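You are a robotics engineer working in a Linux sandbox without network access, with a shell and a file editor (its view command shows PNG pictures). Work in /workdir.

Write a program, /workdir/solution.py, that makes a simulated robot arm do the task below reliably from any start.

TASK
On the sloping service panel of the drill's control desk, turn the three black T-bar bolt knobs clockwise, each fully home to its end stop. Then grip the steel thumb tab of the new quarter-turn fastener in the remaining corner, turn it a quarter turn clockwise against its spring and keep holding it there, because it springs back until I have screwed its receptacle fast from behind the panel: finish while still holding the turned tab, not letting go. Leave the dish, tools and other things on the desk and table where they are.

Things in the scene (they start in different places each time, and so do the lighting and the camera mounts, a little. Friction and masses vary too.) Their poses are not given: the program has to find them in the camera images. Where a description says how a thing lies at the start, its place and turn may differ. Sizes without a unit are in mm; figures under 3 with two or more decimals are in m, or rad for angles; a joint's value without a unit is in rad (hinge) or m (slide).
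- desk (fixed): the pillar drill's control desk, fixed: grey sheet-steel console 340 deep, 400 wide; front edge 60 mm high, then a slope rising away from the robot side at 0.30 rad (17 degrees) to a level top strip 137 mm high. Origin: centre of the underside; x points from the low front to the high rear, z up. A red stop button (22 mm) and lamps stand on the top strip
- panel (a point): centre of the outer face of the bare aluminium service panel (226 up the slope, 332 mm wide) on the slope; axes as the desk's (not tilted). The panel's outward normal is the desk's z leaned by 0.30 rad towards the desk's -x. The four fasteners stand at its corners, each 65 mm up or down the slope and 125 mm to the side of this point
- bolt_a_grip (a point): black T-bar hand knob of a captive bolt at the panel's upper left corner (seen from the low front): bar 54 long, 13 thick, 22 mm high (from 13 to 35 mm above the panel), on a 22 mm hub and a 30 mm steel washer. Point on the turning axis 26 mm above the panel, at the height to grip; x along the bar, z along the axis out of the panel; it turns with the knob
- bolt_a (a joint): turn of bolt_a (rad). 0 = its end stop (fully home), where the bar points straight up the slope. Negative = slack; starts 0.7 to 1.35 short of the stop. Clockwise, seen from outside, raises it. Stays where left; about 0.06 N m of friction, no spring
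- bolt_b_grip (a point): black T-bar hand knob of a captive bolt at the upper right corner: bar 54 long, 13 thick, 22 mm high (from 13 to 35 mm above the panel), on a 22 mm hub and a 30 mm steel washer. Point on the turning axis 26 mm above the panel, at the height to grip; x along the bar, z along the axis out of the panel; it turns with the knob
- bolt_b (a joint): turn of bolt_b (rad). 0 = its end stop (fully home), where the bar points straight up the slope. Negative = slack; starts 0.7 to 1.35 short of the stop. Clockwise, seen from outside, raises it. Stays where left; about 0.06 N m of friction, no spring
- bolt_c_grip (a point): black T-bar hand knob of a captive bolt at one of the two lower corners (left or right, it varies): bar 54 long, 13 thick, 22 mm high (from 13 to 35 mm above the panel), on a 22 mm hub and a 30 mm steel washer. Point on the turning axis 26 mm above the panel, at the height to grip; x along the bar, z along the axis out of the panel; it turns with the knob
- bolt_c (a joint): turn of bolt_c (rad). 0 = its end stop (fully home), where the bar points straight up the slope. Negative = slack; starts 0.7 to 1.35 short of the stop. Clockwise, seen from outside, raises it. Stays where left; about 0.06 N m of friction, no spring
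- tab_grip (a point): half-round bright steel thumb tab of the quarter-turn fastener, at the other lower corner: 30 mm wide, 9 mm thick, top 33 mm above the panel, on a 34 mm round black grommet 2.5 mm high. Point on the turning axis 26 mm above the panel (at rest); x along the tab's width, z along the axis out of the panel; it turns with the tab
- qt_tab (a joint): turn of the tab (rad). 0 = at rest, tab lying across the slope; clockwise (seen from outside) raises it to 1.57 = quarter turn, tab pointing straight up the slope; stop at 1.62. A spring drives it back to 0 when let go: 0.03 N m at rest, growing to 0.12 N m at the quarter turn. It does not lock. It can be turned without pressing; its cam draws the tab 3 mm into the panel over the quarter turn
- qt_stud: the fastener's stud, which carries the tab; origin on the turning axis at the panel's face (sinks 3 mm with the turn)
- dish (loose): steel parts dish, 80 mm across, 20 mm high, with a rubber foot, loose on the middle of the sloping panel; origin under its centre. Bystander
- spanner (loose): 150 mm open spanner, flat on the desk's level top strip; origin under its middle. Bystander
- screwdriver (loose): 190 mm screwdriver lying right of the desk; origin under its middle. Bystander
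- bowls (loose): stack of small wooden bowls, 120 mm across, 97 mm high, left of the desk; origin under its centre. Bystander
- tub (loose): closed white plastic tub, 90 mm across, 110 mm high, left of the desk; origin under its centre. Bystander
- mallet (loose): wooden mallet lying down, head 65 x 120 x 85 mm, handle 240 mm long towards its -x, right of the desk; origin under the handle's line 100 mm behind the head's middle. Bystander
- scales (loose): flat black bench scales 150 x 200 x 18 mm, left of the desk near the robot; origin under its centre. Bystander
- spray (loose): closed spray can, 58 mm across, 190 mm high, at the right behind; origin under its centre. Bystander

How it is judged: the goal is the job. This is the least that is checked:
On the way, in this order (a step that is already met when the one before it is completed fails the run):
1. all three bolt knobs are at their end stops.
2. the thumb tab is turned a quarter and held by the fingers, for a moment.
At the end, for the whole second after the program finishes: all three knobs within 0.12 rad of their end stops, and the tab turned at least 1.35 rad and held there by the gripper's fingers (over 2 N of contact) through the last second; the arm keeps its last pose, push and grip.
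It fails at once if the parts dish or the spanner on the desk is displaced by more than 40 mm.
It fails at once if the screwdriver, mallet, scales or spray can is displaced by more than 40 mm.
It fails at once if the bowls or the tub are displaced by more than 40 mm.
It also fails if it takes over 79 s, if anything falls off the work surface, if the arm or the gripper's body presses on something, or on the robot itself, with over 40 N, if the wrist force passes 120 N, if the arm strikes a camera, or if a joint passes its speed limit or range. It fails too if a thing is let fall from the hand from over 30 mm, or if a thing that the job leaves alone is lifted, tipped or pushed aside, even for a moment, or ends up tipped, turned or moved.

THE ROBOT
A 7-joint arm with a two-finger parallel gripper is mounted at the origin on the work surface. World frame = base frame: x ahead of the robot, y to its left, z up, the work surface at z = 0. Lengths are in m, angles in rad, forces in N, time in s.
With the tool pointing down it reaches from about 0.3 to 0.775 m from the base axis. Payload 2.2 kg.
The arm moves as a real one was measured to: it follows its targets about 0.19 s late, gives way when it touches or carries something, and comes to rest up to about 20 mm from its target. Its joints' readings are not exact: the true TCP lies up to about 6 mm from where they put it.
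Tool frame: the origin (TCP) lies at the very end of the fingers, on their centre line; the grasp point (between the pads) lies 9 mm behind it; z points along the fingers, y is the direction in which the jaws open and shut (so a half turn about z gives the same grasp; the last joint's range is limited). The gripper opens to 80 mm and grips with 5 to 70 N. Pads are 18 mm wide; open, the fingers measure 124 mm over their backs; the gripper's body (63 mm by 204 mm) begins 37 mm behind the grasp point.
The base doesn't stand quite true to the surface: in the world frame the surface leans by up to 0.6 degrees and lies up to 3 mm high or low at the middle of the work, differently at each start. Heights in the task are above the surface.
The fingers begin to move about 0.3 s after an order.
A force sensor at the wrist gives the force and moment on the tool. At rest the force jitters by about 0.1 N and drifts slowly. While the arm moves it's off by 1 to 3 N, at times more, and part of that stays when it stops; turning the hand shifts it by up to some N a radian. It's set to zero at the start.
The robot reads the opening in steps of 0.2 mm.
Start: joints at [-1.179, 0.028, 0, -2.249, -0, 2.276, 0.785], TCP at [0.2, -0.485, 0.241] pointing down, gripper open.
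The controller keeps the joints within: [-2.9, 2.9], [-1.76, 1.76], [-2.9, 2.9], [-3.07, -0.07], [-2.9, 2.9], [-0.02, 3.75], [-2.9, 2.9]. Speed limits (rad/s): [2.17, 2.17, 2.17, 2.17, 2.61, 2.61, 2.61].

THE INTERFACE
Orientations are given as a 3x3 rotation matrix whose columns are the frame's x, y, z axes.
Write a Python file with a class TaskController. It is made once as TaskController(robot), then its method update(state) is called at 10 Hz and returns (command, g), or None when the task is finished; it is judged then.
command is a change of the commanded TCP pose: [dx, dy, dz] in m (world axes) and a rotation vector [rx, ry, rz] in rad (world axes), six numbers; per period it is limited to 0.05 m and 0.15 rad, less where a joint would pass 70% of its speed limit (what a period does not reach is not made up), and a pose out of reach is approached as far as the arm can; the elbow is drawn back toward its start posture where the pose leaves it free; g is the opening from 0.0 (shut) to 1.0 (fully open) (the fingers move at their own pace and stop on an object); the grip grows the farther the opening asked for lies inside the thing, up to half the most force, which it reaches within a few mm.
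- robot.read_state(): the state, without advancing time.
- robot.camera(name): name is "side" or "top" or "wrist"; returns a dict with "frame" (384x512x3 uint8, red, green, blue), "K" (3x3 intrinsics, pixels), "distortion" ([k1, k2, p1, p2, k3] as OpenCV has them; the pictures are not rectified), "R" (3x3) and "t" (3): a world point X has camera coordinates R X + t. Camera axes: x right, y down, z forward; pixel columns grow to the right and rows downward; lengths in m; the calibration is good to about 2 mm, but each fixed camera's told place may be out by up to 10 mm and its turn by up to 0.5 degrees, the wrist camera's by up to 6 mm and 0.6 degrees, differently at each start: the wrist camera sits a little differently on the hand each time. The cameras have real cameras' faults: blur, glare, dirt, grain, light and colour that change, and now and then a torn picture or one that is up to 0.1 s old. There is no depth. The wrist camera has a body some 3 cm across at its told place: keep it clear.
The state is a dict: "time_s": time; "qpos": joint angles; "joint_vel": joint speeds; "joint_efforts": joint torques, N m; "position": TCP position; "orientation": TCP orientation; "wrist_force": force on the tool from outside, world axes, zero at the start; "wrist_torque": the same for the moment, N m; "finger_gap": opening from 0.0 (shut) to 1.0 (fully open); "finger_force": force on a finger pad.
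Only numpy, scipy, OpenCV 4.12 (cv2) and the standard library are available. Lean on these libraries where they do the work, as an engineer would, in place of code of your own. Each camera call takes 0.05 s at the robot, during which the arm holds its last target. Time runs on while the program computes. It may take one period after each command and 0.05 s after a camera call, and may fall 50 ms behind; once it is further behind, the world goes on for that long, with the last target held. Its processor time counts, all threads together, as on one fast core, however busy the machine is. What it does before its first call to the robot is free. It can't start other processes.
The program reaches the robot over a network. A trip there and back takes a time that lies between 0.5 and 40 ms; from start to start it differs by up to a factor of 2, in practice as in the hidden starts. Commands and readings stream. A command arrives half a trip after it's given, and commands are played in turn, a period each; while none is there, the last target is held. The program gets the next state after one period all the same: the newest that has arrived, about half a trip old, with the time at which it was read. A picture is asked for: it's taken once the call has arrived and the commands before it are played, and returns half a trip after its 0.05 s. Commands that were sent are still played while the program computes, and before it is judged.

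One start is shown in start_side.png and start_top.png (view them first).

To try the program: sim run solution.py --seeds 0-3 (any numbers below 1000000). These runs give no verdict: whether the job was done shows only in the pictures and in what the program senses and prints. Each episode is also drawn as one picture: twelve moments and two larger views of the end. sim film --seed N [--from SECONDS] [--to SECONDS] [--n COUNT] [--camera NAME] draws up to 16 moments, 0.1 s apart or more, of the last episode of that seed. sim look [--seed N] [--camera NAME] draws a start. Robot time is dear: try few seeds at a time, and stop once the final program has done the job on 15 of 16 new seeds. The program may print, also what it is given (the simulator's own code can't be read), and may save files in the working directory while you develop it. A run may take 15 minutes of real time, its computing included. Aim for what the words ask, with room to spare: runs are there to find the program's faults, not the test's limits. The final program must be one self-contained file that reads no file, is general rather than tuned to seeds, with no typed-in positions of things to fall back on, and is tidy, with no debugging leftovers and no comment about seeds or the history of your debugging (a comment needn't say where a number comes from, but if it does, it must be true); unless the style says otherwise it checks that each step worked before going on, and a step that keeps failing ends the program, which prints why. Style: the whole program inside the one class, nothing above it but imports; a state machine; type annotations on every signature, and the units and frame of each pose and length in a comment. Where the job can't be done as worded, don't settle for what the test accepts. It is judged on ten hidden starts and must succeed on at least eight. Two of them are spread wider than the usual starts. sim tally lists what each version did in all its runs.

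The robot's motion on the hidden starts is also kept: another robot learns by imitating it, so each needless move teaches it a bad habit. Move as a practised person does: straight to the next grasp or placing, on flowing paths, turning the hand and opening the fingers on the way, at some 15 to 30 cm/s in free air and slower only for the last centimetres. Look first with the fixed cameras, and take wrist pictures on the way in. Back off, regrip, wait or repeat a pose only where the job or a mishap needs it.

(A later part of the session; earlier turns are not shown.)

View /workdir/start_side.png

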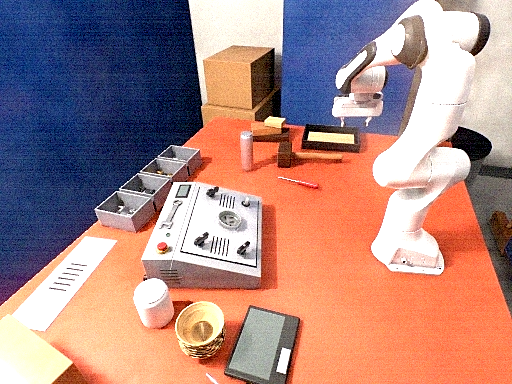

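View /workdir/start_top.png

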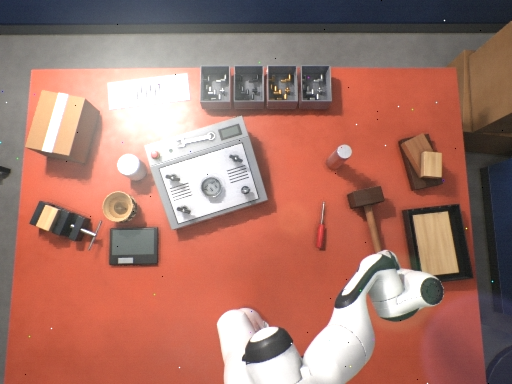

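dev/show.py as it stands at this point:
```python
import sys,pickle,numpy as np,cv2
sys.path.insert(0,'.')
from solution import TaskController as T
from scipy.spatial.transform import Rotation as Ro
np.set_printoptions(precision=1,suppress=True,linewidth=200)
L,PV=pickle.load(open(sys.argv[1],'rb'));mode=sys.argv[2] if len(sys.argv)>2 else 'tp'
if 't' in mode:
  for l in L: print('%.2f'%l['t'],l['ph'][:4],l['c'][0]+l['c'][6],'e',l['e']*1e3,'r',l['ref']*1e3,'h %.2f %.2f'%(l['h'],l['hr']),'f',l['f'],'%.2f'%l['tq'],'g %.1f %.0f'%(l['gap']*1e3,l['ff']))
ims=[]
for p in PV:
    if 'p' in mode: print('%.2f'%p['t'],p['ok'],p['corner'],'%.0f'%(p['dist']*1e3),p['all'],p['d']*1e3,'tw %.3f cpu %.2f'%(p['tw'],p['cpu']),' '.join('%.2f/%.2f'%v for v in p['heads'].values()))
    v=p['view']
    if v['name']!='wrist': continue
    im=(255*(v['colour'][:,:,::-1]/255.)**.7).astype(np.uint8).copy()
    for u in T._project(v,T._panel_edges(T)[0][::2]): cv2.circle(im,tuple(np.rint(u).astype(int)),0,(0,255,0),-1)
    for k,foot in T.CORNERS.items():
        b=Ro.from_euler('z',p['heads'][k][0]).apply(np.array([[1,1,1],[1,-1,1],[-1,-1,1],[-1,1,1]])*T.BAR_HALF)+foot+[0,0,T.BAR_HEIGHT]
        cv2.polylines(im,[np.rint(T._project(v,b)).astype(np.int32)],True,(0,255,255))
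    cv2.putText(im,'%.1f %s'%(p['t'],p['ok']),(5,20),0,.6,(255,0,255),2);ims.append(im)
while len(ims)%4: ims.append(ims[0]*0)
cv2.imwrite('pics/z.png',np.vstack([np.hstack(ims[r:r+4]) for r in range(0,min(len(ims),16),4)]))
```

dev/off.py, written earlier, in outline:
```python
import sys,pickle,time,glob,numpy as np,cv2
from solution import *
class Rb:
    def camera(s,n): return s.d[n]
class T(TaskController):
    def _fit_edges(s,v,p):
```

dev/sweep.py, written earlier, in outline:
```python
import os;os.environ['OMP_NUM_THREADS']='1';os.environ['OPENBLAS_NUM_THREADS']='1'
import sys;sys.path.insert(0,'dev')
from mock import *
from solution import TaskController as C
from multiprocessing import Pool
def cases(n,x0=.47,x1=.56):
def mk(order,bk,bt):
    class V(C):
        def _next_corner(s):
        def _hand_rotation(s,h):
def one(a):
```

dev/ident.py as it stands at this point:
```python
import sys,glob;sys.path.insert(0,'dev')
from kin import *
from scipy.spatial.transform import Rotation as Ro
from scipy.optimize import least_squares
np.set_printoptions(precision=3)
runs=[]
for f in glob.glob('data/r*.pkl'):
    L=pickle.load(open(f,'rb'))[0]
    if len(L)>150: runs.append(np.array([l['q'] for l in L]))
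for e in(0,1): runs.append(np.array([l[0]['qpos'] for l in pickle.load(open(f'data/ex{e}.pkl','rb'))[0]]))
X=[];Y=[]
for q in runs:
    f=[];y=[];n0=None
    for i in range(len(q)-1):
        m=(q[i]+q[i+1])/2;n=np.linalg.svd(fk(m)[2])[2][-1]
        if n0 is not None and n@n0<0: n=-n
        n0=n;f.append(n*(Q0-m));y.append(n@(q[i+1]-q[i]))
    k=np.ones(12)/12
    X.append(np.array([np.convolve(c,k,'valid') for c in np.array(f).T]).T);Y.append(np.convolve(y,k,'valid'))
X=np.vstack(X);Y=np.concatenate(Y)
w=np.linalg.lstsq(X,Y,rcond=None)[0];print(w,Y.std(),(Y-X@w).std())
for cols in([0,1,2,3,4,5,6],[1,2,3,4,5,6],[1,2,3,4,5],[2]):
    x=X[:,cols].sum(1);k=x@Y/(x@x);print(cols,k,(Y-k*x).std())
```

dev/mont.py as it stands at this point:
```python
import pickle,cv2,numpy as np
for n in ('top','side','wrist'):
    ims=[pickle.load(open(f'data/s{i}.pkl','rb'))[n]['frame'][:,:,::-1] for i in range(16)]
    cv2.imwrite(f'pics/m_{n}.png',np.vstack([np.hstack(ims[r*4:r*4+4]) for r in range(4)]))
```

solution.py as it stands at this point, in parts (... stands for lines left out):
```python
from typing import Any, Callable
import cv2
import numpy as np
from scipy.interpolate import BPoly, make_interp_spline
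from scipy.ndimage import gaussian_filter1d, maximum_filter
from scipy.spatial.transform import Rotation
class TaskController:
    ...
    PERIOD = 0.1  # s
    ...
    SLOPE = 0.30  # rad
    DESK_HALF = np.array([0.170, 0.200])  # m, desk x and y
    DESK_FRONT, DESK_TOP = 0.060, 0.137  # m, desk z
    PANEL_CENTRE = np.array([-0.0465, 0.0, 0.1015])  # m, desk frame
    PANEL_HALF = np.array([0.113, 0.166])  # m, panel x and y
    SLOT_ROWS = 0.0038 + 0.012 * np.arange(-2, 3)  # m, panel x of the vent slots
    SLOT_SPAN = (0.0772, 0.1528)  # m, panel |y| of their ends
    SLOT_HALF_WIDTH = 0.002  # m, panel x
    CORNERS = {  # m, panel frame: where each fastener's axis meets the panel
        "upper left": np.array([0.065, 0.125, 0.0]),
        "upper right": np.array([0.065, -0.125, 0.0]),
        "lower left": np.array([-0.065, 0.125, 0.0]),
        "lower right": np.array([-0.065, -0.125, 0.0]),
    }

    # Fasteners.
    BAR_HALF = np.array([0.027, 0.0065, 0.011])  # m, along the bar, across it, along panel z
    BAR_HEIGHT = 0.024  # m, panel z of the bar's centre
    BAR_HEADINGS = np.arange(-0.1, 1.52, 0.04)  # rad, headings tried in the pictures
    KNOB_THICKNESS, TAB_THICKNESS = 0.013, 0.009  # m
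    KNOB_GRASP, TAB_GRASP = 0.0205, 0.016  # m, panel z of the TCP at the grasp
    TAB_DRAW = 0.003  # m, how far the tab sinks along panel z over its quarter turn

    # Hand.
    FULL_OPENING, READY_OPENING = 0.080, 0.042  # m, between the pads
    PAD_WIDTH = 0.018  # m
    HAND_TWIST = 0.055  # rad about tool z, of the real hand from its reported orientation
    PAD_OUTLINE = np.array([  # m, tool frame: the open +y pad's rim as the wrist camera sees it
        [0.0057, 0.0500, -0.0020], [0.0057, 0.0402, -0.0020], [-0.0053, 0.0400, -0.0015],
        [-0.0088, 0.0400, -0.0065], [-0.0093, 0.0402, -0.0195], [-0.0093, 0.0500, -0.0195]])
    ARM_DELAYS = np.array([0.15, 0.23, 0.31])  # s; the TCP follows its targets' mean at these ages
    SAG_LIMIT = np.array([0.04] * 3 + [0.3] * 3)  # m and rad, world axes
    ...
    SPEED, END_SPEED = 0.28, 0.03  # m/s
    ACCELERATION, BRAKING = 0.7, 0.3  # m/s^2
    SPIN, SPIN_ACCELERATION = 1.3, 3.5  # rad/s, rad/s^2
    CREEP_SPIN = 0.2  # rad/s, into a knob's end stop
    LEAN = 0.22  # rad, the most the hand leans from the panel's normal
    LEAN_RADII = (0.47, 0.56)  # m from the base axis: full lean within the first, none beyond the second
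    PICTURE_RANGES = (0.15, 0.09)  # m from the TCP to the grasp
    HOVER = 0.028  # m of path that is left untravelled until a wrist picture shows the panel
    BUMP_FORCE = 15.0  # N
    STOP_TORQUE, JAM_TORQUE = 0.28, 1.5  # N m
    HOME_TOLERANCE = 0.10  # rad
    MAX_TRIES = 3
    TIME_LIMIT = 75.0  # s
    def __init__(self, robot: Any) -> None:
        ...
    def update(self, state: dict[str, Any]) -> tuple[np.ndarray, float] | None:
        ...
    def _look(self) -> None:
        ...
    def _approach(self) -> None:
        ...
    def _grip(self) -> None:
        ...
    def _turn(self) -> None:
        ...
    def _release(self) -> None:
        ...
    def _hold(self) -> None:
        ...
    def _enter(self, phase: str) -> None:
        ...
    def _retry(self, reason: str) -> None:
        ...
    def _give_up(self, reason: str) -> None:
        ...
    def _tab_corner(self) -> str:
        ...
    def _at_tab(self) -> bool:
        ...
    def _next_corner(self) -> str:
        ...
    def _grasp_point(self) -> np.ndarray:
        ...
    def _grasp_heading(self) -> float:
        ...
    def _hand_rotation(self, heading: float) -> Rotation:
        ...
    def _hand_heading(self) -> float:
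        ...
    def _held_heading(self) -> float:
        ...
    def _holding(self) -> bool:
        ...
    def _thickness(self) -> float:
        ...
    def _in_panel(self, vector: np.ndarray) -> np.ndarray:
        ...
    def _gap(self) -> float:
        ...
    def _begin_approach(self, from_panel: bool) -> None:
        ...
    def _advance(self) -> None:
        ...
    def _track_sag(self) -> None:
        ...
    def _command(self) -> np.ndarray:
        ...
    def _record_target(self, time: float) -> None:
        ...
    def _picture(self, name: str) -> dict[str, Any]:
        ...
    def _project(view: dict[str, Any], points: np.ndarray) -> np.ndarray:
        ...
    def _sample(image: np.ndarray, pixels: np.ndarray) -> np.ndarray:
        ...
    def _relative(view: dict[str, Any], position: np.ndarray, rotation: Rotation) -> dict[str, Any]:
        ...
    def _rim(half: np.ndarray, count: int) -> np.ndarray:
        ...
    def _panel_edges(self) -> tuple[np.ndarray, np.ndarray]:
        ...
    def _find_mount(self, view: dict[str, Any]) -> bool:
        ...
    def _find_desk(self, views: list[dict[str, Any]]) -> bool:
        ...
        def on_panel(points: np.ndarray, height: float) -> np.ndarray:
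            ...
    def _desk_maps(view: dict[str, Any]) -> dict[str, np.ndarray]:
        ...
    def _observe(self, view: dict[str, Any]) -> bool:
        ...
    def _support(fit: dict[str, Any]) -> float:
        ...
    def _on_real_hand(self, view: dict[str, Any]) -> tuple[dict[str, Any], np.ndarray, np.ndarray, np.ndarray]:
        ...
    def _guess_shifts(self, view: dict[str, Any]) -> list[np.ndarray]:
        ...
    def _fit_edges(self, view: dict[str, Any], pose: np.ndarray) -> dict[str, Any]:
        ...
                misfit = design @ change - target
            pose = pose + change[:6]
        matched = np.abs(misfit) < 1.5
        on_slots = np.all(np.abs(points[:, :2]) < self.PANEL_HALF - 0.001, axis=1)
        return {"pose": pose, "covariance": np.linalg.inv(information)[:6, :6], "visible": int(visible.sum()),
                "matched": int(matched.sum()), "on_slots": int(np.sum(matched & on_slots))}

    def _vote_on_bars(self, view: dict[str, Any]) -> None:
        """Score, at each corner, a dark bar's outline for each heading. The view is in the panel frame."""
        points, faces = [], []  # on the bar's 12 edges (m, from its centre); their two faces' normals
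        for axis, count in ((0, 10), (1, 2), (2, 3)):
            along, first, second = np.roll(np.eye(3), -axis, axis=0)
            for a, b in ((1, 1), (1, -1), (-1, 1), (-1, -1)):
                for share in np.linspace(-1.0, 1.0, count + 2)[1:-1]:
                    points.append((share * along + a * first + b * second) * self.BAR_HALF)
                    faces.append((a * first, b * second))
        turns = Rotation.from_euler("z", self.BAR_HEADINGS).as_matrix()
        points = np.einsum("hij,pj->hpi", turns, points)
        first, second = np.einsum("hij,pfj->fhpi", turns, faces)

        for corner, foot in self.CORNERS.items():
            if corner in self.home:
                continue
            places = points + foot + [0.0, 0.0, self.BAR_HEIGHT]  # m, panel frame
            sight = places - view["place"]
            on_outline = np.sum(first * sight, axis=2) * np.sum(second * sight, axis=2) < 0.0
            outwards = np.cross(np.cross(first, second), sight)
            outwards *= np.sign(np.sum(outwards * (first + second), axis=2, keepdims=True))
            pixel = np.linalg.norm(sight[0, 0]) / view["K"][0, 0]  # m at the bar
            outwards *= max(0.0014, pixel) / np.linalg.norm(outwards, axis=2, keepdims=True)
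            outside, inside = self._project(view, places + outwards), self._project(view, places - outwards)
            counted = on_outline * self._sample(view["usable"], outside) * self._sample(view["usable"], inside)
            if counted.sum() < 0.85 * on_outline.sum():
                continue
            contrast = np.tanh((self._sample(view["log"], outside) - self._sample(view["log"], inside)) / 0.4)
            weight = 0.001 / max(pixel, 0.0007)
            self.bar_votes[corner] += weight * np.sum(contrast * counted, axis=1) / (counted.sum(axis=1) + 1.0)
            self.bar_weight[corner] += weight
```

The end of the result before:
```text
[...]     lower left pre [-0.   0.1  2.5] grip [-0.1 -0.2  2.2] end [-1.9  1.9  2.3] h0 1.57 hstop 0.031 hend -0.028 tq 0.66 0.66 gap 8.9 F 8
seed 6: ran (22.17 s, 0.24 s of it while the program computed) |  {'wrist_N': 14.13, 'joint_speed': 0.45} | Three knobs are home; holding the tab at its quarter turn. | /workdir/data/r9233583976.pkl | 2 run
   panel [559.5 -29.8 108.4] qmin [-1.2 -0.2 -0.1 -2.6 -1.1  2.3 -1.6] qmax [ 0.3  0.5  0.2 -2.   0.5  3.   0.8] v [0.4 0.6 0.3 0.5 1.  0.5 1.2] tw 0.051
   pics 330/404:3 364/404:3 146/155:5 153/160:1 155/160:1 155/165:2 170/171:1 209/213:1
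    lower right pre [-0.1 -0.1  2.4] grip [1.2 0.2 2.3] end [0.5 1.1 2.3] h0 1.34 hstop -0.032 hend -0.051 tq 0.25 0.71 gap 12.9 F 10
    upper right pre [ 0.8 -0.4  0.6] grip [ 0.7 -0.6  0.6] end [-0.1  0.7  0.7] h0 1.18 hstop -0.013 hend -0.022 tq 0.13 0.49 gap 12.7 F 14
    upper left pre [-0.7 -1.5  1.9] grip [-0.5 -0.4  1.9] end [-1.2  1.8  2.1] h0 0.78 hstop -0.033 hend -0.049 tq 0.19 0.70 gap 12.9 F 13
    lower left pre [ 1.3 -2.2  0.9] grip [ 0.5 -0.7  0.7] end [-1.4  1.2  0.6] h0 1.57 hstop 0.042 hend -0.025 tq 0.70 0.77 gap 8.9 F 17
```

```bash
cd /workdir; python3 dev/show.py data/r9194736095.pkl p; python3 dev/show.py data/r9194736095.pkl t | awk '$1>12 && $1<14.6'
```

View /workdir/pics/z.png

```text
0.00 False  565 [(255, 404), (255, 404), (205, 404), (207, 404)] [0. 0. 0.] tw 0.055 cpu 0.06 -0.10/0.00 -0.10/0.00 -0.10/0.00 -0.10/0.00
0.00 True  552 [(340, 404), (273, 404), (322, 404), (244, 404)] [  5.  -24.5  -3.4] tw 0.055 cpu 0.06 1.42/0.78 1.10/0.80 1.06/0.74 0.10/0.11
2.65 True upper right 129 [(171, 171), (171, 171), (132, 174), (131, 165)] [0.7 3.8 4.8] tw 0.058 cpu 0.06 1.42/0.78 0.82/0.69 1.06/0.74 0.22/0.13
2.94 True upper right 78 [(144, 153), (144, 153), (115, 157), (121, 144)] [-0.5 -0.4  2.1] tw 0.049 cpu 0.07 1.42/0.78 0.82/0.62 1.06/0.74 0.22/0.13
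7.34 True upper left 134 [(142, 151), (143, 151), (121, 153), (102, 142)] [ 1.4  1.2 -0.5] tw 0.049 cpu 0.06 1.42/0.45 0.82/0.62 1.06/0.74 0.22/0.13
7.73 True upper left 81 [(150, 151), (150, 151), (133, 159), (103, 152)] [ 0.6  0.  -0.4] tw 0.049 cpu 0.06 1.42/0.39 0.82/0.62 1.06/0.74 0.22/0.13
12.53 True lower left 78 [(186, 215), (192, 215), (145, 216), (155, 200)] [ 0.3  1.2 -1.3] tw 0.050 cpu 0.06 1.42/0.39 0.82/0.62 0.70/0.48 0.22/0.13
17.02 True lower right 146 [(157, 157), (157, 157), (113, 156), (157, 157)] [ 0.1 -0.6  1.2] tw 0.050 cpu 0.06 1.42/0.39 0.82/0.62 0.70/0.48 0.22/0.13
17.73 True lower right 77 [(148, 155), (148, 155), (112, 158), (123, 154)] [0.5 0.5 0. ] tw 0.050 cpu 0.06 1.42/0.39 0.82/0.62 0.70/0.48 0.58/0.06
12.03 APPR ll e [119.6   3.3  50.5] r [57.6 -0.  78.6] h 0.24 1.06 f [ 3.4 -0.6  0.5] -0.03 g 41.9 0
12.13 APPR ll e [105.9   3.   62.4] r [43.5 -0.  75.6] h 0.36 1.06 f [ 1.8  0.3 -0.3] -0.06 g 41.9 0
12.23 APPR ll e [90.7  2.2 69.1] r [28.7 -0.  67.9] h 0.48 1.06 f [1.4 1.4 1.2] -0.05 g 41.9 0
12.33 APPR ll e [75.1  1.6 71. ] r [18.4  0.  58.4] h 0.61 1.06 f [ 2.3 -1.4 -0.2] -0.06 g 41.9 0
12.43 APPR ll e [59.5  1.7 68.9] r [11.8 -0.  49.1] h 0.74 1.06 f [ 1.5 -1.   0.7] -0.07 g 41.9 0
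12.53 APPR ll e [43.6  0.4 64.4] r [ 5.7 -0.1 36.1] h 0.85 0.70 f [ 0.5 -0.1  1.4] -0.07 g 41.9 0
12.72 APPR ll e [20.4 -0.3 53.5] r [ 2.5 -0.  24.7] h 0.99 0.70 f [-0.6 -0.6  0.5] -0.09 g 41.9 0
12.82 APPR ll e [15.6 -0.7 49.7] r [ 0.9 -0.  15.6] h 0.99 0.70 f [0.7 0.7 0.7] -0.05 g 41.9 0
12.93 APPR ll e [12.  -1.5 43.5] r [ 0.3 -0.   8.9] h 0.91 0.70 f [3.1 0.4 1.5] -0.06 g 41.9 0
13.03 APPR ll e [ 7.3 -1.7 34.2] r [ 0.1 -0.   4.6] h 0.81 0.70 f [0.4 0.7 0.9] -0.10 g 41.9 0
13.12 APPR ll e [ 2.6 -2.  24. ] r [ 0.  -0.   1.6] h 0.76 0.70 f [1.8 1.4 0.4] -0.10 g 41.9 0
13.22 APPR ll e [-0.8 -2.2 15.2] r [0. 0. 0.] h 0.73 0.70 f [ 2.1 -0.2 -0.4] -0.08 g 41.9 0
13.32 GRIP ll e [-2.1 -2.3  8.8] r [0. 0. 0.] h 0.72 0.70 f [0. 0. 0.] 0.00 g 41.9 0
13.43 GRIP ll e [-1.9 -2.1  4.7] r [0. 0. 0.] h 0.71 0.70 f [0. 0. 0.] 0.00 g 41.9 0
13.53 GRIP ll e [-1.  -1.7  2.5] r [0. 0. 0.] h 0.71 0.70 f [0. 0. 0.] 0.00 g 41.9 0
13.62 GRIP ll e [ 0.1 -1.1  1.6] r [0. 0. 0.] h 0.70 0.70 f [0. 0. 0.] 0.00 g 41.9 0
13.72 GRIP ll e [ 0.9 -0.8  1.6] r [0. 0. 0.] h 0.70 0.70 f [0. 0. 0.] 0.00 g 39.4 0
13.82 GRIP ll e [ 1.2 -0.6  1.7] r [0. 0. 0.] h 0.70 0.70 f [0. 0. 0.] 0.00 g 30.4 0
13.93 GRIP ll e [ 1.3 -0.5  1.7] r [0. 0. 0.] h 0.70 0.70 f [-0.1  0.2  0.2] -0.00 g 20.7 0
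14.03 TURN ll e [1.1 1.  1.5] r [0. 0. 0.] h 0.70 0.67 f [-4.8  8.8  1.3] -0.77 g 12.7 35
14.12 TURN ll e [1.1 1.2 1.4] r [0. 0. 0.] h 0.70 0.59 f [-2.9  0.8  6.2] -0.13 g 12.7 35
14.22 TURN ll e [1.1 1.2 1.4] r [0. 0. 0.] h 0.69 0.49 f [-3.   0.6  7.3] -0.04 g 12.7 35
14.32 TURN ll e [1.2 1.2 1.4] r [0. 0. 0.] h 0.66 0.36 f [-4.5  0.5  8.8] -0.04 g 12.7 35
14.43 TURN ll e [1.3 1.2 1.4] r [0. 0. 0.] h 0.60 0.24 f [-5.1 -0.3 11.6] -0.03 g 12.7 35
14.53 TURN ll e [1.4 1.1 1.4] r [0. 0. 0.] h 0.51 0.14 f [-5.8  0.2 12.5] -0.00 g 12.7 35
```

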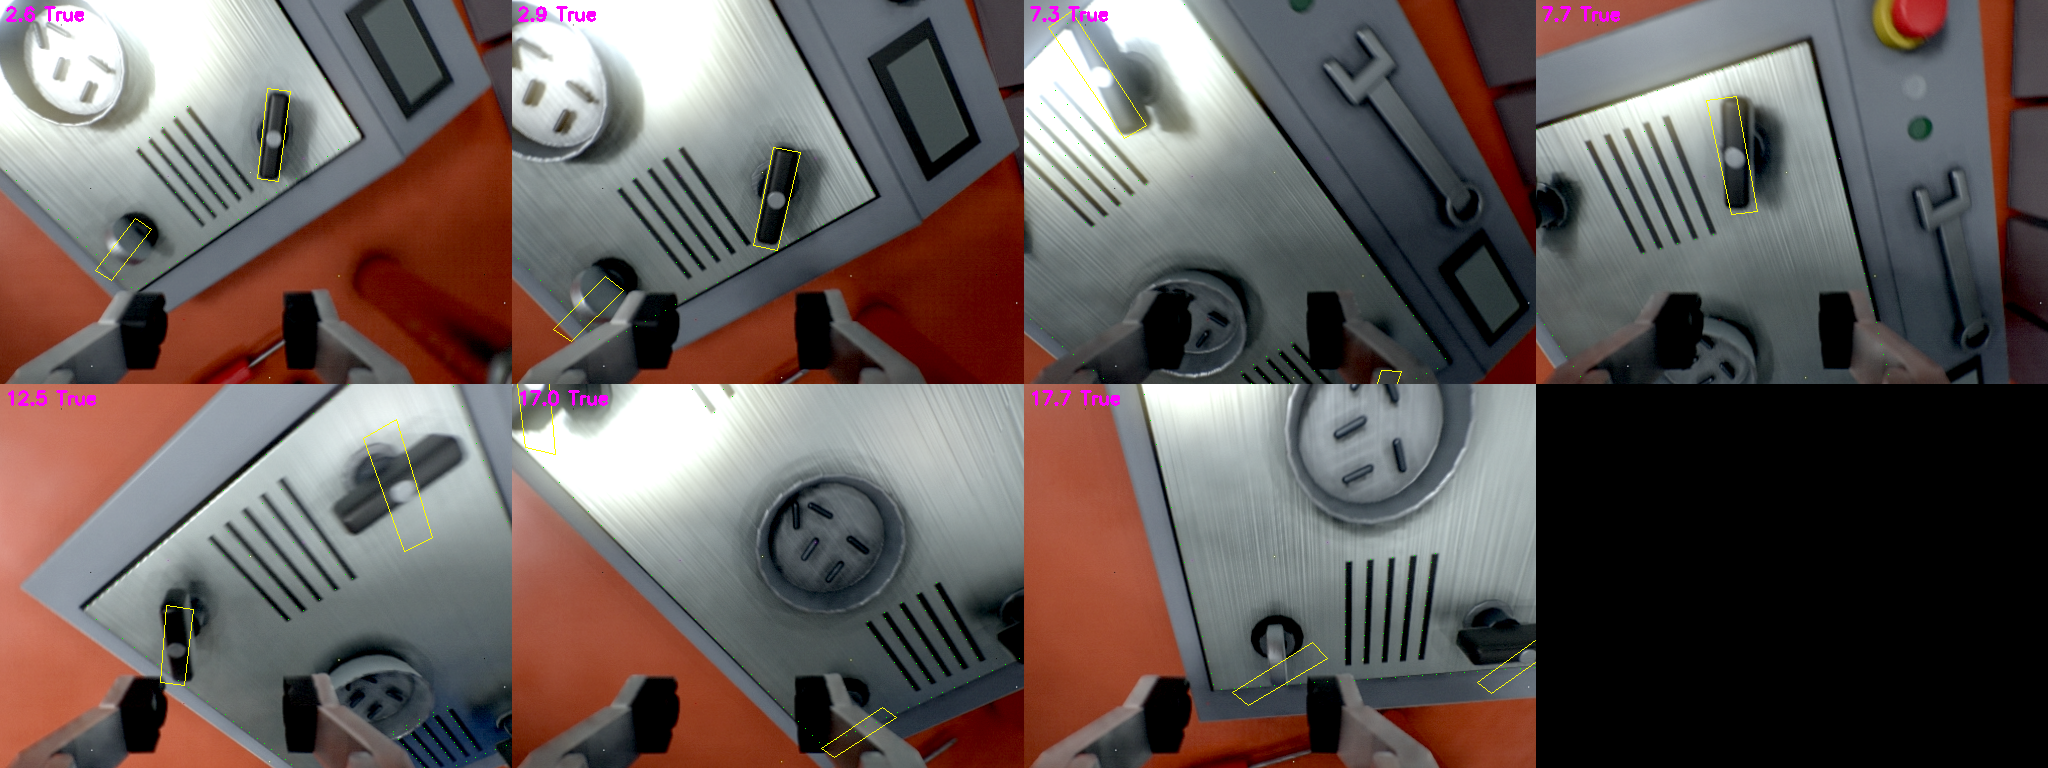

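```bash
cd /workdir; cat > dev/bars.py <<'E'
import sys,glob,pickle,numpy as np,cv2
sys.path.insert(0,'.')
from solution import *
T=TaskController;H=T.BAR_HEADINGS
def radon(c,v,foot):
    a=np.r_[np.linspace(-.024,-.006,10),np.linspace(.006,.024,10)];b=np.linspace(-.010,.010,41)
    P=np.stack(np.meshgrid(b,a,indexing='ij')[::-1]+(np.zeros((41,20)),),-1).reshape(-1,3)
    X=np.einsum('hij,pj->hpi',Rotation.from_euler('z',H).as_matrix(),P)+foot+[0,0,.034]
    im=c._sample(v['log'],c._project(v,X)).reshape(len(H),41,20)
    g=np.gradient(im.mean(2),axis=1)
    return (g**2).sum(1), np.maximum(-g[:,2:16],0).max(1)+np.maximum(g[:,25:39],0).max(1)
ims=[]
for f in sorted(glob.glob('data/r*.pkl'))[int(sys.argv[1]):]:
    L,PV=pickle.load(open(f,'rb'))
    if len(L)<150: continue
    for p in PV:
        v=p['view']
        if not p['ok'] or v['name']!='wrist' or p['corner']==L[-1]['c']: continue
        c=T(None);g=cv2.GaussianBlur(cv2.cvtColor(v['colour'],cv2.COLOR_RGB2GRAY).astype(np.float32),(0,0),.7)
        v['log']=np.log(g+8);v['usable']=np.zeros_like(g);v['usable'][8:283,8:-8]=1
        fit=max([c._fit_edges(v,x) for x in c._guess_shifts(v)],key=c._support)
        if 'pose' not in fit: continue
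        v=c._relative(v,fit['pose'][:3],Rotation.from_rotvec(fit['pose'][3:]));v['usable'][8:-8,8:-8]=1;c._vote_on_bars(v);k=p['corner']
        if c.bar_weight[k]<.01: continue
        r1,r2=radon(c,v,T.CORNERS[k]);hs=[H[gaussian_filter1d(x,1).argmax()] for x in(c.bar_votes[k],r1,r2)]
        x,y=np.meshgrid(np.linspace(.04,-.04,160),np.linspace(.04,-.04,160),indexing='ij')
        im=c._sample(v['colour'][:,:,::-1].copy(),c._project(v,np.dstack([x,y,0*x+.034])+T.CORNERS[k]));im=(255*(im/255.)**.6).astype(np.uint8)
        for h,col,(r0,r1) in zip(hs,((0,0,255),(0,255,0),(255,128,0)),((56,64),(64,72),(72,80))):
            for s in(1,-1): cv2.line(im,*[(int(80-s*r*np.sin(h)),int(80-s*r*np.cos(h))) for r in(r0,r1)],col,2)
        cv2.putText(im,'%.2f %.2f %.2f'%tuple(hs),(2,12),0,.45,(0,255,255),1);ims.append(im)
ims=ims[:84]
while len(ims)%12: ims.append(ims[0]*0)
cv2.imwrite('pics/z.png',np.vstack([np.hstack(ims[r:r+12]) for r in range(0,len(ims),12)]))
E
python3 dev/bars.py 0
```

View /workdir/pics/z.png

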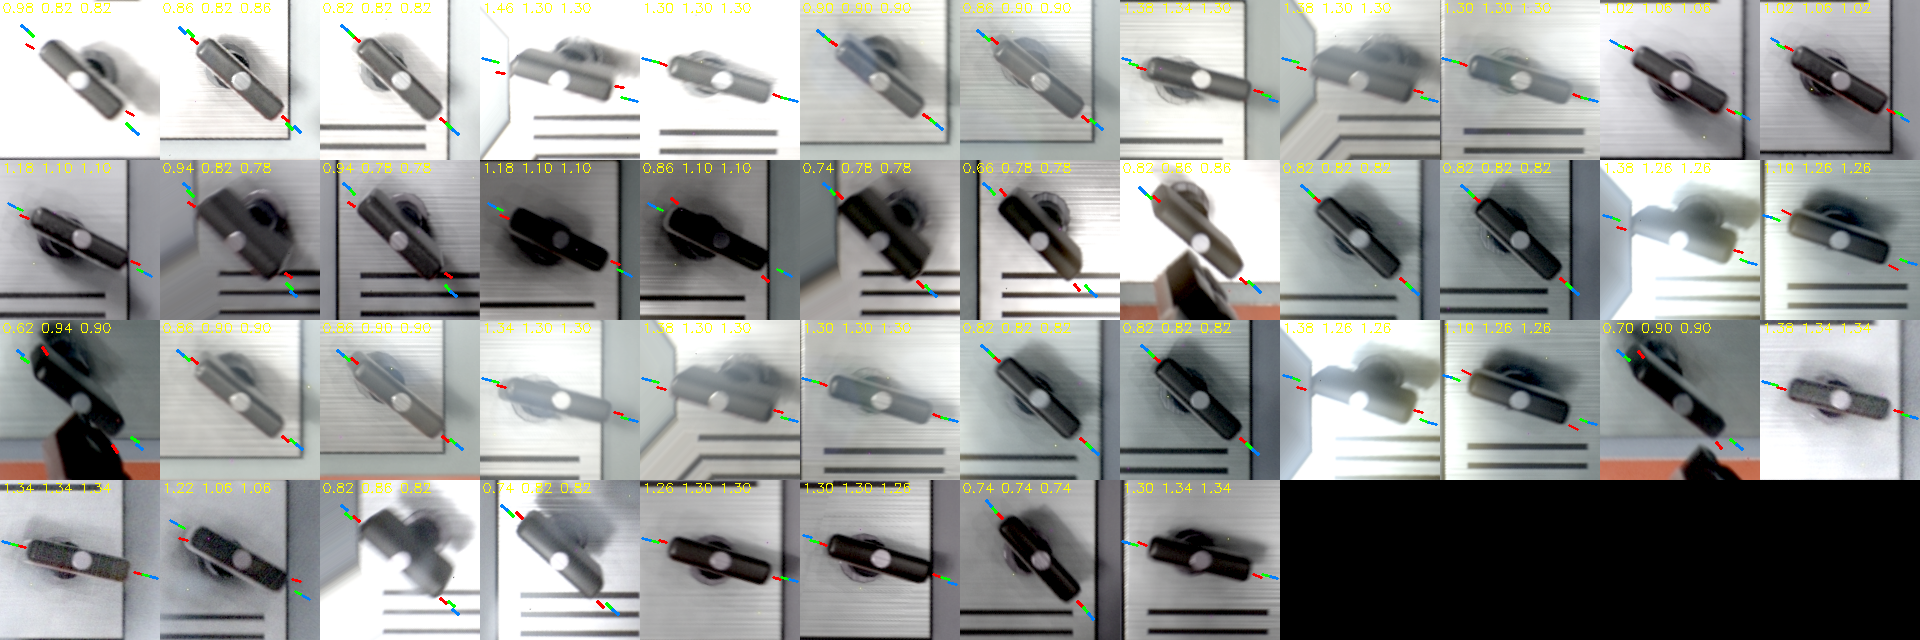

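```bash
cd /workdir; cp solution.py dev/v1.py; python3 - <<'E'
s=open('solution.py').read()
def rep(a,b):
    global s
    assert s.count(a)==1,a
    s=s.replace(a,b)
a=s.index("    def _vote_on_bars")
s=s[:a]+'''    def _vote_on_bars(self, view: dict[str, Any]) -> None:
        """Score each heading at each corner by how well a dark bar's top, so turned, fits the picture.

        The view is in the panel frame.
        """
        along = np.r_[np.linspace(-0.024, -0.006, 10), np.linspace(0.006, 0.024, 10)]  # m, clear of the cap
        across = np.linspace(-0.010, 0.010, 41)  # m
        grid = np.array([(x, y, self.BAR_TOP) for y in across for x in along])  # m, from the fastener's foot
        grids = np.einsum("hij,pj->hpi", Rotation.from_euler("z", self.BAR_HEADINGS).as_matrix(), grid)
        for corner, foot in self.CORNERS.items():
            pixels = self._project(view, foot + grids)
            if corner in self.home or self._sample(view["usable"], pixels).mean() < 0.9:
                continue
            profiles = self._sample(view["log"], pixels).reshape(-1, len(across), len(along)).mean(axis=2)
            slopes = np.gradient(profiles, axis=1)
            rims = -slopes[:, across < -0.002].min(axis=1) + slopes[:, across > 0.002].max(axis=1)
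            self.bar_votes[corner] += rims
            self.bar_weight[corner] += 1.0
'''
rep('''    BAR_HALF = np.array([0.027, 0.0065, 0.011])  # m, along the bar, across it, along panel z
    BAR_HEIGHT = 0.024  # m, panel z of the bar's centre
''','''    BAR_TOP = 0.034  # m, panel z of a knob's upper rims
''')
open('solution.py','w').write(s)
E
cat > dev/off3.py <<'E'
import sys;sys.path.insert(0,'dev')
from off import *
import v1
for i in range(48):
    r=Rb();r.d=pickle.load(open(f'data/s{i}.pkl','rb'));o=[]
    for K in(T,v1.TaskController):
        c=K(r);c.state=r.d['st'];c.fl=[];c.vl=[];c.vs=[];c._find_desk([c._picture('top'),c._picture('side')]);o.append(c)
    a,b=o;sc=[a.bar_votes[k].max()/a.bar_weight[k] for k in list(a.CORNERS)[2:]]
    if b._tab_corner()=='lower left': sc=sc[::-1]
    ks=[k for k in a.CORNERS if k!=b._tab_corner()]
    print(i,'ratio %.2f'%(sc[1]/sc[0]),[['%.2f'%c.BAR_HEADINGS[c.bar_votes[k].argmax()] for k in ks] for c in o])
E
python3 dev/off3.py | tr -d "'" | paste - -
```

```text
0 ratio 0.28 [[1.30, 0.74, 0.82], [1.42, 0.86, 0.90]]	1 ratio 0.21 [[1.26, 0.74, 0.90], [1.42, 1.10, 1.06]]
2 ratio 0.19 [[0.78, 1.06, 1.02], [0.86, 1.10, 1.06]]	3 ratio 0.15 [[1.30, 1.38, 0.90], [1.34, 1.38, 0.94]]
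4 ratio 0.14 [[1.34, 0.78, 1.26], [1.42, 0.74, 1.38]]	5 ratio 0.20 [[0.82, 1.14, 0.86], [0.86, 1.26, 0.90]]
6 ratio 0.13 [[0.82, 1.06, 1.34], [0.90, 1.18, 1.34]]	7 ratio 0.23 [[0.98, 0.82, 1.10], [1.06, 0.78, 1.18]]
8 ratio 0.25 [[1.06, 1.18, 1.06], [1.14, 1.30, 1.14]]	9 ratio 0.18 [[0.94, 0.98, 1.18], [1.06, 1.22, 1.38]]
10 ratio 0.24 [[0.94, 1.30, 1.18], [0.98, 1.34, 1.26]]	11 ratio 0.11 [[1.34, 1.18, 1.02], [1.42, 0.94, 1.26]]
12 ratio 0.20 [[1.22, 1.30, 0.78], [1.06, 1.02, 0.86]]	13 ratio 0.16 [[0.98, 0.74, 0.74], [1.10, 0.74, 0.78]]
14 ratio 0.21 [[0.98, 0.74, 0.78], [1.10, 0.74, 0.86]]	15 ratio 0.13 [[0.94, 0.74, 0.86], [0.82, 0.78, 0.82]]
16 ratio 0.37 [[0.94, 1.06, 0.90], [0.94, 1.06, 0.90]]	17 ratio 0.23 [[1.30, 1.34, 1.30], [1.38, 1.50, 1.34]]
18 ratio 0.40 [[1.34, 0.78, 0.90], [1.30, 0.74, 0.82]]	19 ratio 0.32 [[1.34, 0.82, 1.26], [1.34, 0.78, 1.30]]
20 ratio 0.21 [[0.66, 1.18, 1.02], [0.70, 1.18, 1.06]]	21 ratio 0.13 [[0.98, 1.38, 0.98], [0.90, 1.34, 0.98]]
22 ratio 0.16 [[1.26, 1.02, 1.14], [1.30, 1.06, 1.18]]	23 ratio 0.17 [[1.14, 0.90, 0.90], [1.22, 0.90, 0.94]]
24 ratio 0.19 [[1.14, 1.14, 1.30], [1.22, 1.18, 1.34]]	25 ratio 0.22 [[1.18, 0.86, 0.90], [1.30, 0.94, 0.98]]
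26 ratio 0.15 [[0.98, 1.30, 1.34], [0.98, 1.30, 1.34]]	27 ratio 0.14 [[0.90, 1.34, 1.26], [0.98, 1.22, 1.30]]
28 ratio 0.11 [[1.18, 1.06, 1.18], [1.30, 1.18, 1.22]]	29 ratio 0.31 [[1.34, 0.86, 0.74], [1.38, 0.94, 0.74]]
30 ratio 0.30 [[0.74, 0.86, 0.82], [0.66, 0.86, 0.78]]	31 ratio 0.12 [[1.22, 1.30, 1.30], [1.30, 1.26, 1.38]]
32 ratio 0.24 [[1.02, 0.74, 1.14], [1.14, 0.78, 1.18]]	33 ratio 0.18 [[1.30, 1.30, 1.18], [1.34, 1.34, 1.26]]
34 ratio 0.20 [[0.78, 1.06, 0.74], [0.86, 0.98, 0.74]]	35 ratio 0.16 [[0.82, 1.22, 1.10], [0.90, 1.30, 1.30]]
36 ratio 0.12 [[0.90, 1.14, 1.10], [0.98, 1.18, 1.22]]	37 ratio 0.12 [[1.34, 1.22, 1.34], [1.30, 1.18, 1.34]]
38 ratio 0.26 [[0.98, 0.78, 0.78], [1.14, 1.14, 1.18]]	39 ratio 0.22 [[0.70, 0.94, 1.18], [0.82, 0.94, 1.18]]
40 ratio 0.28 [[0.98, 1.22, 1.30], [1.06, 1.26, 1.34]]	41 ratio 0.14 [[0.78, 1.14, 1.14], [0.82, 1.10, 1.18]]
42 ratio 0.25 [[0.90, 1.34, 1.26], [0.90, 1.30, 1.22]]	43 ratio 0.16 [[1.18, 1.34, 1.18], [1.22, 1.34, 1.14]]
44 ratio 0.19 [[0.90, 1.18, 0.90], [1.02, 1.26, 0.94]]	45 ratio 0.09 [[0.90, 0.74, 1.10], [0.98, 0.90, 1.30]]
46 ratio 0.16 [[1.02, 1.10, 0.98], [1.10, 1.26, 1.02]]	47 ratio 0.17 [[1.06, 1.26, 0.74], [1.10, 1.30, 0.78]]
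```

```bash
cd /workdir; cat > dev/sweep5.py <<'E'
import sys;sys.path.insert(0,'dev')
from sweep import *
def mk5(mode,f0,cap,wi,leans):
    class V(C):
        LEAN_RADII=(.47,.56) if mode==0 else (5,6)
        def _begin_approach(s,from_panel):
            super()._begin_approach(from_panel)
            if mode==0: return
            g=s._grasp_point();r=np.linalg.norm(g[:2]);rad=g[:2]/r;best=[]
            hs=np.linspace(0,s._grasp_heading(),6)
            for b in leans:
                ax=(s.panel_rotation*Ro.from_euler('ZXY',[[h,np.pi,-b] for h in hs])).apply([0,0,1])[:,:2]
                e=(f0+2.1*(r-.44))*rad-ax
                sc=np.linalg.norm(e,axis=1)+wi*(e@rad)
                best.append(min(sc.min(),cap)-.05*abs(b))
            s.LEAN=leans[int(np.argmax(best))]
    return V
def one(a):
    v,c=a;o,ph=run(mk5(*v),*c,K=.035)
    return ph=='DONE',o[:,8].max(),abs(o[:,3]).max(),abs(np.diff(o[:,1:8],axis=0)).sum(),o[:,10].max(),o[-1,0],o[o[:,11]>0,8].max() if (o[:,11]>0).any() else 9,o[:,4].min(),o[:,6].max()
if __name__=='__main__':
    cs=[]
    for i in range(100):
        p=(rng.uniform(.465,.56),rng.uniform(-.2,.2));cs.append((p,np.arctan2(p[1],p[0])*.7+rng.choice([-1,1,1])*rng.uniform(.2,.62),['lower left','lower right'][i%2],rng.uniform(.7,1.35,4)))
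    L1=(0,.08,.16,.24);L2=(-.24,-.12,0,.08,.16,.24);L3=(0,.1,.2,.3)
    with Pool(4) as p:
        for v in[(0,0,0,0,0),(1,.27,.3,0,L1),(1,.27,.3,.5,L1),(1,.27,.4,1,L1),(1,.27,.3,0,L2),(1,.27,.4,.5,L2),(1,.27,.4,.5,L3)]:
            r=p.map(one,[(v,c) for c in cs]);rep(v,r)
            for c,x in zip(cs,r):
                if x[1]>3 or not x[0]: print('    ',np.round(c[0],2),round(c[1],2),c[2],np.array(x))
E
time python3 dev/sweep5.py
```

```text
(0, 0, 0, 0, 0) fail 0 sat>1.2: 30 >2: 3 turnsat 3 q3>1: 2 q3max 1.7 travel 23.9 sag>10 8 T 19.2 q4 -3.01 q6 3.38
     [ 0.52 -0.2 ] 0.36 lower left [ 1.    4.05  0.39 26.29  0.02 19.7   1.22 -2.88  3.2 ]
(1, 0.27, 0.3, 0, (0, 0.08, 0.16, 0.24)) fail 5 sat>1.2: 41 >2: 20 turnsat 0 q3>1: 19 q3max 2.6 travel 24.9 sag>10 20 T 19.6 q4 -3.07 q6 3.29
     [0.48 0.15] -0.12 lower left [ 1.    5.05  1.77 29.95  0.04 19.6   0.65 -3.02  3.21]
     [ 0.47 -0.07] 0.17 lower right [ 0.    9.47  2.59 38.23  0.06 25.    0.66 -2.98  3.25]
     [0.47 0.1 ] 0.57 lower right [ 0.    8.62  2.52 41.08  0.06 25.7   0.64 -2.98  3.25]
     [ 0.48 -0.08] 0.32 lower right [ 1.    4.87  1.23 31.98  0.05 21.    0.67 -3.    3.22]
     [ 0.48 -0.04] 0.53 lower right [ 1.    3.11  1.1  30.64  0.03 20.4   0.68 -3.03  3.2 ]
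     [0.48 0.03] 0.5 lower right [ 0.    7.59  1.39 39.07  0.05 25.3   0.64 -2.98  3.23]
     [0.48 0.19] -0.15 lower left [ 1.    3.29  1.75 31.65  0.03 20.3   0.64 -3.03  3.18]
     [0.48 0.09] -0.15 lower left [ 1.    4.07  1.41 29.26  0.02 20.    0.62 -3.02  3.23]
     [0.48 0.05] 0.45 lower right [ 0.    8.85  2.62 40.99  0.06 25.6   0.65 -2.98  3.25]
     [ 0.47 -0.13] 0.19 lower right [ 0.    5.74  1.24 35.28  0.05 24.5   0.65 -3.    3.23]
(1, 0.27, 0.3, 0.5, (0, 0.08, 0.16, 0.24)) fail 1 sat>1.2: 28 >2: 4 turnsat 0 q3>1: 6 q3max 1.6 travel 23.8 sag>10 8 T 19.3 q4 -3.07 q6 3.29
     [ 0.48 -0.08] 0.32 lower right [ 1.    4.87  1.23 31.98  0.05 21.    0.67 -3.    3.22]
     [ 0.48 -0.04] 0.53 lower right [ 1.    3.11  1.1  30.64  0.03 20.4   0.68 -3.03  3.2 ]
     [ 0.47 -0.13] 0.19 lower right [ 0.    5.74  1.24 35.28  0.05 24.5   0.65 -3.    3.23]
(1, 0.27, 0.4, 1, (0, 0.08, 0.16, 0.24)) fail 0 sat>1.2: 23 >2: 1 turnsat 0 q3>1: 2 q3max 1.5 travel 23.6 sag>10 5 T 19.2 q4 -3.03 q6 3.25
     [ 0.48 -0.04] 0.53 lower right [ 1.    3.11  1.1  30.64  0.03 20.4   0.68 -3.03  3.2 ]
(1, 0.27, 0.3, 0, (-0.24, -0.12, 0, 0.08, 0.16, 0.24)) fail 19 sat>1.2: 59 >2: 20 turnsat 3 q3>1: 27 q3max 2.4 travel 27.3 sag>10 44 T 19.8 q4 -3.07 q6 3.75
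     [0.48 0.15] -0.12 lower left [ 0.    5.02  2.   34.82  0.07 17.5   0.73 -3.05  3.75]
     [ 0.47 -0.07] 0.17 lower right [ 0.    3.66  1.98 52.51  0.07 28.6   0.66 -2.92  3.75]
     [ 0.52 -0.02] -0.25 lower left [ 0.    9.3   1.07 28.35  0.07 16.2   0.72 -2.85  3.75]
     [0.47 0.1 ] 0.57 lower right [ 0.    2.94  0.83 36.72  0.04 25.8   0.64 -2.93  3.21]
     [ 0.47 -0.05] -0.55 lower left [ 0.    2.65  1.21 25.78  0.07 11.2   9.   -3.07  3.64]
     [ 0.53 -0.  ] -0.48 lower left [ 0.   11.58  2.38 34.56  0.07 17.7   0.61 -3.01  3.75]
     [0.48 0.19] -0.15 lower left [ 0.   26.13  2.06 32.28  0.07 17.5   0.72 -3.06  3.75]
     [0.47 0.13] 0.55 lower right [ 0.    3.04  0.88 38.09  0.04 26.2   0.66 -2.89  3.24]
     [ 0.53 -0.08] -0.55 lower left [ 0.    5.77  1.06 49.35  0.07 28.5   1.34 -2.92  3.75]
     [0.48 0.09] -0.15 lower left [ 0.    2.91  2.19 46.44  0.07 24.1   0.88 -3.02  3.75]
     [0.49 0.02] 0.24 lower right [ 0.    2.79  1.58 54.03  0.07 29.5   0.72 -2.84  3.75]
     [ 0.47 -0.1 ] -0.51 lower left [ 0.    8.84  1.92 29.82  0.06 17.7   0.81 -3.01  3.75]
     [ 0.52 -0.11] -0.42 lower left [ 0.   11.45  0.81 27.74  0.07 16.    0.72 -2.82  3.75]
     [0.48 0.05] 0.45 lower right [ 0.    3.07  0.82 37.05  0.04 26.    0.65 -2.93  3.23]
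     [0.54 0.05] -0.44 lower left [ 0.    3.87  2.27 37.83  0.07 19.2   0.71 -2.98  3.75]
     [0.49 0.14] -0.28 lower left [ 0.    3.45  0.64 30.38  0.07 17.1   0.82 -3.07  3.75]
     [ 0.5  -0.01] -0.36 lower left [ 0.    6.42  1.96 30.18  0.07 16.7   0.74 -3.01  3.75]
     [0.49 0.18] -0.04 lower left [ 0.    4.16  1.24 45.26  0.07 26.7   1.29 -3.01  3.75]
     [0.48 0.17] -0.2 lower left [ 0.    4.1   2.29 33.8   0.06 18.6   0.62 -3.07  3.75]
(1, 0.27, 0.4, 0.5, (-0.24, -0.12, 0, 0.08, 0.16, 0.24)) fail 6 sat>1.2: 27 >2: 7 turnsat 1 q3>1: 6 q3max 2.2 travel 24.6 sag>10 18 T 19.5 q4 -3.07 q6 3.75
     [ 0.47 -0.07] 0.17 lower right [ 0.    3.66  1.98 52.51  0.07 28.6   0.66 -2.92  3.75]
     [0.47 0.1 ] 0.57 lower right [ 0.    2.94  0.83 36.72  0.04 25.8   0.64 -2.93  3.21]
     [ 0.47 -0.05] -0.55 lower left [ 0.    2.65  1.21 25.78  0.07 11.2   9.   -3.07  3.64]
     [0.48 0.09] -0.15 lower left [ 0.    2.91  2.19 46.44  0.07 24.1   0.88 -3.02  3.75]
     [ 0.47 -0.1 ] -0.51 lower left [ 0.    8.84  1.92 29.82  0.06 17.7   0.81 -3.01  3.75]
     [0.48 0.05] 0.45 lower right [ 0.    3.07  0.82 37.05  0.04 26.    0.65 -2.93  3.23]
(1, 0.27, 0.4, 0.5, (0, 0.1, 0.2, 0.3)) fail 0 sat>1.2: 29 >2: 2 turnsat 1 q3>1: 1 q3max 1.1 travel 23.3 sag>10 8 T 19.2 q4 -3.03 q6 3.20
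     [ 0.48 -0.04] 0.53 lower right [ 1.    3.15  1.1  30.95  0.03 20.4   0.68 -3.03  3.2 ]

real	1m30.448s
user	5m26.365s
sys	0m0.200s
```

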